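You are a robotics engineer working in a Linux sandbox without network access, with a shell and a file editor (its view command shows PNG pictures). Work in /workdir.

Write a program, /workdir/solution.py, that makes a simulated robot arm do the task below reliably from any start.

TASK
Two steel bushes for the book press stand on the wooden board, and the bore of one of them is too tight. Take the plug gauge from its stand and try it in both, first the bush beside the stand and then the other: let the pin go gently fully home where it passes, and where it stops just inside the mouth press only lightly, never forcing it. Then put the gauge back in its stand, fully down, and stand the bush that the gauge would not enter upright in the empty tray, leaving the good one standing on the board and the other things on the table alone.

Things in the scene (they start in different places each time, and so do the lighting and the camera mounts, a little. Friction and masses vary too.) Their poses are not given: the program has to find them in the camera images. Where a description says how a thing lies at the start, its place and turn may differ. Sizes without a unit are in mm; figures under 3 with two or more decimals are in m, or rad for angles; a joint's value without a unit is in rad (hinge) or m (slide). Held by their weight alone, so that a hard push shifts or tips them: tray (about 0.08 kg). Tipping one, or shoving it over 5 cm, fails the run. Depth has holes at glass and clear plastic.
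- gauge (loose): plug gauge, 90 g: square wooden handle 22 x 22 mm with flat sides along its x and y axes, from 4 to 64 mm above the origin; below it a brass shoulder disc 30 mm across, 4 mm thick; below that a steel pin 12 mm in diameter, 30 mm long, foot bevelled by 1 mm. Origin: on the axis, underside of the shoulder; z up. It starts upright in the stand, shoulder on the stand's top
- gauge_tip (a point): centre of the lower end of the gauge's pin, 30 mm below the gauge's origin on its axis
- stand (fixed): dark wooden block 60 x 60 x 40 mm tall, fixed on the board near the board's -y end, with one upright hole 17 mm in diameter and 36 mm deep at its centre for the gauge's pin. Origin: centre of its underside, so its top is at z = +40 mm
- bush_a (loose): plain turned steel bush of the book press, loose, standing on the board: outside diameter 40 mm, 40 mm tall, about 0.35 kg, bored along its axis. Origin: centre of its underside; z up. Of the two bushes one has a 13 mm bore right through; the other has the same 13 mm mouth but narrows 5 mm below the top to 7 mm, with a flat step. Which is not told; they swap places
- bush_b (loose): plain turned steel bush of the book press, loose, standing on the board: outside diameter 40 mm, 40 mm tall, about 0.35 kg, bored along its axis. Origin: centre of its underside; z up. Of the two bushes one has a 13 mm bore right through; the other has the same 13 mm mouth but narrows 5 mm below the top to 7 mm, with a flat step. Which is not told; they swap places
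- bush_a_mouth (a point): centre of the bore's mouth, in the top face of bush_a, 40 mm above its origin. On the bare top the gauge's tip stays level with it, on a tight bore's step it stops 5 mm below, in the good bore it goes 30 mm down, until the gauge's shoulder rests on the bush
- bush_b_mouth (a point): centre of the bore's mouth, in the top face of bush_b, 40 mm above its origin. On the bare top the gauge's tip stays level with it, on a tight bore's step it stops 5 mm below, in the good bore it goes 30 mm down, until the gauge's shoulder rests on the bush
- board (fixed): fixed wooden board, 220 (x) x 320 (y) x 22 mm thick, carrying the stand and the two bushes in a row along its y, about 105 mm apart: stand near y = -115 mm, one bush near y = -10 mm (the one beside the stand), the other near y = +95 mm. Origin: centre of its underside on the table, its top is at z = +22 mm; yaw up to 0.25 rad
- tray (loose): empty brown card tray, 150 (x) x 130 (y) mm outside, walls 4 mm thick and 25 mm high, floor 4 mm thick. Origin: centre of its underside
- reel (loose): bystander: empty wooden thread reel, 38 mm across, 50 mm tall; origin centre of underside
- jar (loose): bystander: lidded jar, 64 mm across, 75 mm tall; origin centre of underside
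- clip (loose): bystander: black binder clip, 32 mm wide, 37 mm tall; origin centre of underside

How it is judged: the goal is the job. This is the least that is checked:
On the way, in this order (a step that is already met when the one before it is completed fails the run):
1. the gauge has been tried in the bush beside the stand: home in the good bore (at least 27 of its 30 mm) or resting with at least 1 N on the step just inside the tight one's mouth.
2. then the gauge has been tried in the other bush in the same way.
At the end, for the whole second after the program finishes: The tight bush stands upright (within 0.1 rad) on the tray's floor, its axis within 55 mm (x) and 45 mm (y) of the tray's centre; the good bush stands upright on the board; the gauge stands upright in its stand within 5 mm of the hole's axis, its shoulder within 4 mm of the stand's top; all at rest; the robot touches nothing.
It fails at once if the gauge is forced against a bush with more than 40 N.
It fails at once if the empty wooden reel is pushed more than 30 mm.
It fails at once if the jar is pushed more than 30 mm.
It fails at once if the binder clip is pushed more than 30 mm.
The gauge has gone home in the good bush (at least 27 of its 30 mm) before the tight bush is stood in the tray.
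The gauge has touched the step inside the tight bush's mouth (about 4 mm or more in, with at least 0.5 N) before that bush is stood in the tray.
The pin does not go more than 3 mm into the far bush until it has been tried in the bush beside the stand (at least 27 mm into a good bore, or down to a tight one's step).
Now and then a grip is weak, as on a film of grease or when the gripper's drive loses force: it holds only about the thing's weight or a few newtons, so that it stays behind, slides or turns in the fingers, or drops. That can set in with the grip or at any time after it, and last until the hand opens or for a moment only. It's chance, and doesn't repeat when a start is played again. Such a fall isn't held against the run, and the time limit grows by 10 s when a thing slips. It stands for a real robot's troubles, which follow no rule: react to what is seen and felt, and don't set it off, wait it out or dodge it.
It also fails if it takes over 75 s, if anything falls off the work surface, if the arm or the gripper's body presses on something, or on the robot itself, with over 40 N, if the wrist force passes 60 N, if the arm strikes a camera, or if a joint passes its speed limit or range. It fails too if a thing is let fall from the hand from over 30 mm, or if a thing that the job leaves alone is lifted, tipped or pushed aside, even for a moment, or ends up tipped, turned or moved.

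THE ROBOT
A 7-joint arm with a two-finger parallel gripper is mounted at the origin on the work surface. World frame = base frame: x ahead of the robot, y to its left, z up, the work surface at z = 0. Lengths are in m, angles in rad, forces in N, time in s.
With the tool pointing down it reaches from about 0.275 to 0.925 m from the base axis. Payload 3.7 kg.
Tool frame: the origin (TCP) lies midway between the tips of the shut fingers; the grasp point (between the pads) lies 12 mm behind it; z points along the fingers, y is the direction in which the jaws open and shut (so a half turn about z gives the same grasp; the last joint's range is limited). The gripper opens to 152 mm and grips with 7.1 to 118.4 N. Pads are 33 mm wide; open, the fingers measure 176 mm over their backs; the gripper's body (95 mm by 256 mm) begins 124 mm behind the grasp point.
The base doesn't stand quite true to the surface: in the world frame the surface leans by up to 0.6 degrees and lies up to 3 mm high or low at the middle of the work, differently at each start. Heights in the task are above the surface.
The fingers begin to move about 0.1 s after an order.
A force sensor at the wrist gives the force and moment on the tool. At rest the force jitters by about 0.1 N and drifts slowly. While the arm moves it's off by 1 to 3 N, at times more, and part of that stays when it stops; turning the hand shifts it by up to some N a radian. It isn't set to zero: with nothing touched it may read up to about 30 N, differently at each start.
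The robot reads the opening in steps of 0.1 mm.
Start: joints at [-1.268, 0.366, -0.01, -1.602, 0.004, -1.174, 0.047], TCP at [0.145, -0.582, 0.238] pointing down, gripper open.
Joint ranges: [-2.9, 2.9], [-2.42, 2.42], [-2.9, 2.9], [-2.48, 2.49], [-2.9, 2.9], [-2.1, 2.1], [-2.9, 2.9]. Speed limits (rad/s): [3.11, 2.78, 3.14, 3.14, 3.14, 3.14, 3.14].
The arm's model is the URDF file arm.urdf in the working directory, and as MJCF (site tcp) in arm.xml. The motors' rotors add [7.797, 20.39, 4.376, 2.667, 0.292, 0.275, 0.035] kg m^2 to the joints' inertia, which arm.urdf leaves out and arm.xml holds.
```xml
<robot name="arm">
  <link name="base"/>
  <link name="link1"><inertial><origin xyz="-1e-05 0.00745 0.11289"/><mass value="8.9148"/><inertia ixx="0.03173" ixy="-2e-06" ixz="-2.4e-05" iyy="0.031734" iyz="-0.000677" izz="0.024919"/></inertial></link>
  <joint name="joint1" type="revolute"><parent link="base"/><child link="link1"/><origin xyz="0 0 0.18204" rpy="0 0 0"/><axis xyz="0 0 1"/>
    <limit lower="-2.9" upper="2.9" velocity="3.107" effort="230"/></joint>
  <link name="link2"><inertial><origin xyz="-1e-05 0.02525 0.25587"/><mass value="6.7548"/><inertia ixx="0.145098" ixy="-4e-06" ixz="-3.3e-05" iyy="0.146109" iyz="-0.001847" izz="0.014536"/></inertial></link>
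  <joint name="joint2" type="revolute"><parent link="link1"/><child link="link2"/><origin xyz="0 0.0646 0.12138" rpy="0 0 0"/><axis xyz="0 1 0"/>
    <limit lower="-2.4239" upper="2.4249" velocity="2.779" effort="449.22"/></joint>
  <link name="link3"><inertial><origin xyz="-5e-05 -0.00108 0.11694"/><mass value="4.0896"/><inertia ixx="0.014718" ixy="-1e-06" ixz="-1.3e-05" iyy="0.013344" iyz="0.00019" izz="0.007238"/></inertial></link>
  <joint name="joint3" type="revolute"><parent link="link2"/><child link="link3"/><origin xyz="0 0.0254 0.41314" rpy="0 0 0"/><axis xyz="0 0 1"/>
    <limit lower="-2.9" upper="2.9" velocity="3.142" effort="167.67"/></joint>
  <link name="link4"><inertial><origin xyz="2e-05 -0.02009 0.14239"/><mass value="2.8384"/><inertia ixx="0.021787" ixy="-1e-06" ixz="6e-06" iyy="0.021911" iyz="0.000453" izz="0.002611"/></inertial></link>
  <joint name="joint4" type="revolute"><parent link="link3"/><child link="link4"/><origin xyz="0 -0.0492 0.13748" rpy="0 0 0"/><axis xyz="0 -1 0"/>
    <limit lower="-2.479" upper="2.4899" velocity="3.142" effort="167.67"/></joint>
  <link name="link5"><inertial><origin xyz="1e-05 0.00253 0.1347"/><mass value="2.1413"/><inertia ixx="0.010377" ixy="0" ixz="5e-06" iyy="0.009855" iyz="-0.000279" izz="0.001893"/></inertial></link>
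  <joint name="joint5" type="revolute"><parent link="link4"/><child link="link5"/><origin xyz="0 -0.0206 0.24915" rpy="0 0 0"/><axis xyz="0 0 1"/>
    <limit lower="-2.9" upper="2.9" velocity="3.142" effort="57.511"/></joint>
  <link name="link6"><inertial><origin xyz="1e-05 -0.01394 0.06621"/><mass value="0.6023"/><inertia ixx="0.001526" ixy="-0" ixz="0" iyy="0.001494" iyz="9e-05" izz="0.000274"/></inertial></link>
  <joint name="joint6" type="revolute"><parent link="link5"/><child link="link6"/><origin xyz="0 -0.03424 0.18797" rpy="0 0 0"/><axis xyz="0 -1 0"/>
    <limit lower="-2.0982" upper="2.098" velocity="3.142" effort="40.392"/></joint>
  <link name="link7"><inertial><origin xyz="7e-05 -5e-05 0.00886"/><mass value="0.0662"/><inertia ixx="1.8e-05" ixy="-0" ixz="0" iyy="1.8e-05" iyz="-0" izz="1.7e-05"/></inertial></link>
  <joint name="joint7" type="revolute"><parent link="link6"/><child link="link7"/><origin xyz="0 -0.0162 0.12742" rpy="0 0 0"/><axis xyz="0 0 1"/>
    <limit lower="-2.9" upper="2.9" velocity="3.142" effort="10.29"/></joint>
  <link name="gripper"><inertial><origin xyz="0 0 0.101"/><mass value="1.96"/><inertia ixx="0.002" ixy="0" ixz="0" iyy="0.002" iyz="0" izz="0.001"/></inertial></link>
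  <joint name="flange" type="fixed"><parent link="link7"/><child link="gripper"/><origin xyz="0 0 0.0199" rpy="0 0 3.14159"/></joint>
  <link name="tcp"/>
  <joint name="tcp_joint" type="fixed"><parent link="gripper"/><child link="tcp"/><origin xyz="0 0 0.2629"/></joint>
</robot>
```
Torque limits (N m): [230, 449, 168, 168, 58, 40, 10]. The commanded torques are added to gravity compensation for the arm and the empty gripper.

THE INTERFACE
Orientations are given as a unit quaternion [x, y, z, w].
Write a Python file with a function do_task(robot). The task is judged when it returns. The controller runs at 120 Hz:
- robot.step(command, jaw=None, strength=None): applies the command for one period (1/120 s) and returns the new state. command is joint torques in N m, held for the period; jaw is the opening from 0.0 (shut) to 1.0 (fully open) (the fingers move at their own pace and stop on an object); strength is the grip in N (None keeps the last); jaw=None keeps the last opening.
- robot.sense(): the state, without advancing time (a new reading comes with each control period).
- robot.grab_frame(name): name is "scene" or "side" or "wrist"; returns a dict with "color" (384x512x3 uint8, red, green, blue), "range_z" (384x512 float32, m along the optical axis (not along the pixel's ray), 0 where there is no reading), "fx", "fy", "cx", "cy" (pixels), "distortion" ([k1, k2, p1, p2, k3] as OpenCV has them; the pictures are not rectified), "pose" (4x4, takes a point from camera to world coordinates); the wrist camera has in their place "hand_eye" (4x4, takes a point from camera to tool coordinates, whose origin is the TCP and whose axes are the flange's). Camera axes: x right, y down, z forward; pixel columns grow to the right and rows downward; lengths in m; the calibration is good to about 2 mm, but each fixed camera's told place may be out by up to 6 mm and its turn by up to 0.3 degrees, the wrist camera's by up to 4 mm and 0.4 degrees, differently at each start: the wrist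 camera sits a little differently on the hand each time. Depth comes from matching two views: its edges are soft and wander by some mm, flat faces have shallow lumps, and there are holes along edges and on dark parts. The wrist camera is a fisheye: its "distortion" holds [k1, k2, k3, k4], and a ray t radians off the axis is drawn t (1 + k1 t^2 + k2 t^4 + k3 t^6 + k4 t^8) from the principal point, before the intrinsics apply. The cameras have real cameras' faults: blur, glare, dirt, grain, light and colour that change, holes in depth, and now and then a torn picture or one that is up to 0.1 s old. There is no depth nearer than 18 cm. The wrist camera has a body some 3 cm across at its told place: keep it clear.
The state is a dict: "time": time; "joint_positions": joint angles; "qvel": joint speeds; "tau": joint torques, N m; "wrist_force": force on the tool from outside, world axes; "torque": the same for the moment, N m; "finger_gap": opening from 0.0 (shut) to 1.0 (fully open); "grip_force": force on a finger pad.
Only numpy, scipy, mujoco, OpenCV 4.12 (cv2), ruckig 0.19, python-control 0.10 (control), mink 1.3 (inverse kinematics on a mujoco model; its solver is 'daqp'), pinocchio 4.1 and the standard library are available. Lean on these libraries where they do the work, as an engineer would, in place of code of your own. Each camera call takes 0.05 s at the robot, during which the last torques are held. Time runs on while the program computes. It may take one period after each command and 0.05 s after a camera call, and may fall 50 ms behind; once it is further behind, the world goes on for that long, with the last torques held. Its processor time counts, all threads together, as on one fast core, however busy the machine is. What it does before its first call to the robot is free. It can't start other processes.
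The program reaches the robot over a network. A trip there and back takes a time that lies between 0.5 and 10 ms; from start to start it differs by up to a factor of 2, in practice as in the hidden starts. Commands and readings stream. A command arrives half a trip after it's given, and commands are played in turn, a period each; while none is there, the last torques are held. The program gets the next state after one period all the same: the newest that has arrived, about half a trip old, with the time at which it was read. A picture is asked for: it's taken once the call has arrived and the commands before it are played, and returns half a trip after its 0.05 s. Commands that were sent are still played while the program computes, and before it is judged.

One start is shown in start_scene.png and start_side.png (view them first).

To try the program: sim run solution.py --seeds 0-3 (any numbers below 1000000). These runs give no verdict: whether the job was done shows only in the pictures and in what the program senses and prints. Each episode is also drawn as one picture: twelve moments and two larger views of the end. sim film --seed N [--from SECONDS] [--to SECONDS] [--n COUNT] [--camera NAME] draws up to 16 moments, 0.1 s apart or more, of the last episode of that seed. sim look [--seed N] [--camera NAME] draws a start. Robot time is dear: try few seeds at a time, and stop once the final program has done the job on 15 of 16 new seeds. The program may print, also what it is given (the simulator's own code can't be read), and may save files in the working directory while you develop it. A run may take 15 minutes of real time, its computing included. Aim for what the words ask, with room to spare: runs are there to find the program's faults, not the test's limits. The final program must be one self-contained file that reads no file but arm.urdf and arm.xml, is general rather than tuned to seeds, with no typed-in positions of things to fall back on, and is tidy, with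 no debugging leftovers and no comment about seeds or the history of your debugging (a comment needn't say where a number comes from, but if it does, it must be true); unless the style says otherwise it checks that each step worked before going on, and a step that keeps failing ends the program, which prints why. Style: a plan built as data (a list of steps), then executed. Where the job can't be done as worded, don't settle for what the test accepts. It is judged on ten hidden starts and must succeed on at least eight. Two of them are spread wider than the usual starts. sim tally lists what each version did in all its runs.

View /workdir/start_scene.png

View /workdir/start_side.png

```bash
cd /workdir; ls -la; cat arm.xml; sim --help; nproc
```

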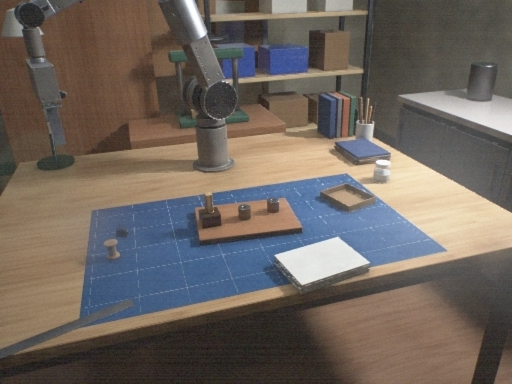

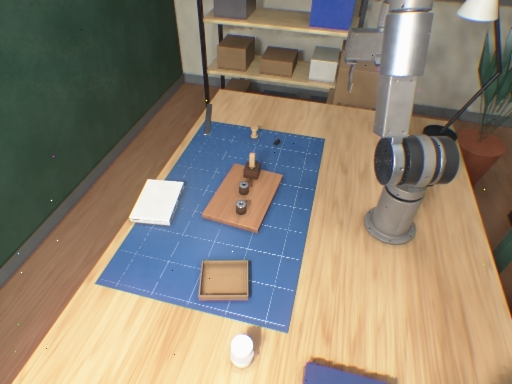

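```text
total 532
drwxr-xr-x  3 agent agent   4096 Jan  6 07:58 .
drwxr-xr-x 23 root  root    4096 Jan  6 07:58 ..
-rw-r--r--  1 agent agent   3485 Jan  1  1970 arm.urdf
-rw-r--r--  1 agent agent   2421 Jan  1  1970 arm.xml
drwxr-xr-x  2 agent agent   4096 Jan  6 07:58 pics
-rw-r--r--  1 agent agent 286032 Jan  1  1970 start_scene.png
-rw-r--r--  1 agent agent 236210 Jan  1  1970 start_side.png
<mujoco model="arm">
  <compiler angle="radian" eulerseq="XYZ"/>
  <worldbody>
    <body name="link1" pos="0 0 0.18204" euler="0 0 0">
      <joint name="joint1" axis="0 0 1" range="-2.9 2.9" armature="7.8"/>
      <inertial pos="-1e-05 0.00745 0.11289" mass="8.9148" fullinertia="0.03173 0.031734 0.024919 -2e-06 -2.4e-05 -0.000677"/>
      <body name="link2" pos="0 0.0646 0.12138" euler="0 0 0">
        <joint name="joint2" axis="0 1 0" range="-2.4239 2.4249" armature="20.4"/>
        <inertial pos="-1e-05 0.02525 0.25587" mass="6.7548" fullinertia="0.145098 0.146109 0.014536 -4e-06 -3.3e-05 -0.001847"/>
        <body name="link3" pos="0 0.0254 0.41314" euler="0 0 0">
          <joint name="joint3" axis="0 0 1" range="-2.9 2.9" armature="4.38"/>
          <inertial pos="-5e-05 -0.00108 0.11694" mass="4.0896" fullinertia="0.014718 0.013344 0.007238 -1e-06 -1.3e-05 0.00019"/>
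          <body name="link4" pos="0 -0.0492 0.13748" euler="0 0 0">
            <joint name="joint4" axis="0 -1 0" range="-2.479 2.4899" armature="2.67"/>
            <inertial pos="2e-05 -0.02009 0.14239" mass="2.8384" fullinertia="0.021787 0.021911 0.002611 -1e-06 6e-06 0.000453"/>
            <body name="link5" pos="0 -0.0206 0.24915" euler="0 0 0">
              <joint name="joint5" axis="0 0 1" range="-2.9 2.9" armature="0.292"/>
              <inertial pos="1e-05 0.00253 0.1347" mass="2.1413" fullinertia="0.010377 0.009855 0.001893 0 5e-06 -0.000279"/>
              <body name="link6" pos="0 -0.03424 0.18797" euler="0 0 0">
                <joint name="joint6" axis="0 -1 0" range="-2.0982 2.098" armature="0.275"/>
                <inertial pos="1e-05 -0.01394 0.06621" mass="0.6023" fullinertia="0.001526 0.001494 0.000274 -0 0 9e-05"/>
                <body name="link7" pos="0 -0.0162 0.12742" euler="0 0 0">
                  <joint name="joint7" axis="0 0 1" range="-2.9 2.9" armature="0.0347"/>
                  <inertial pos="7e-05 -5e-05 0.00886" mass="0.0662" fullinertia="1.8e-05 1.8e-05 1.7e-05 -0 0 -0"/>
                  <body name="gripper" pos="0 0 0.0199" euler="0 0 3.14159">
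                    <inertial pos="0 0 0.101" mass="1.96" diaginertia="0.002 0.002 0.001"/>
                    <site name="tcp" pos="0 0 0.2629"/>
                  </body>
                </body>
              </body>
            </body>
          </body>
        </body>
      </body>
    </body>
  </worldbody>
</mujoco>usage: sim [-h] {run,look,film,tally} ...

positional arguments:
  {run,look,film,tally}

options:
  -h, --help            show this help message and exit
4
```

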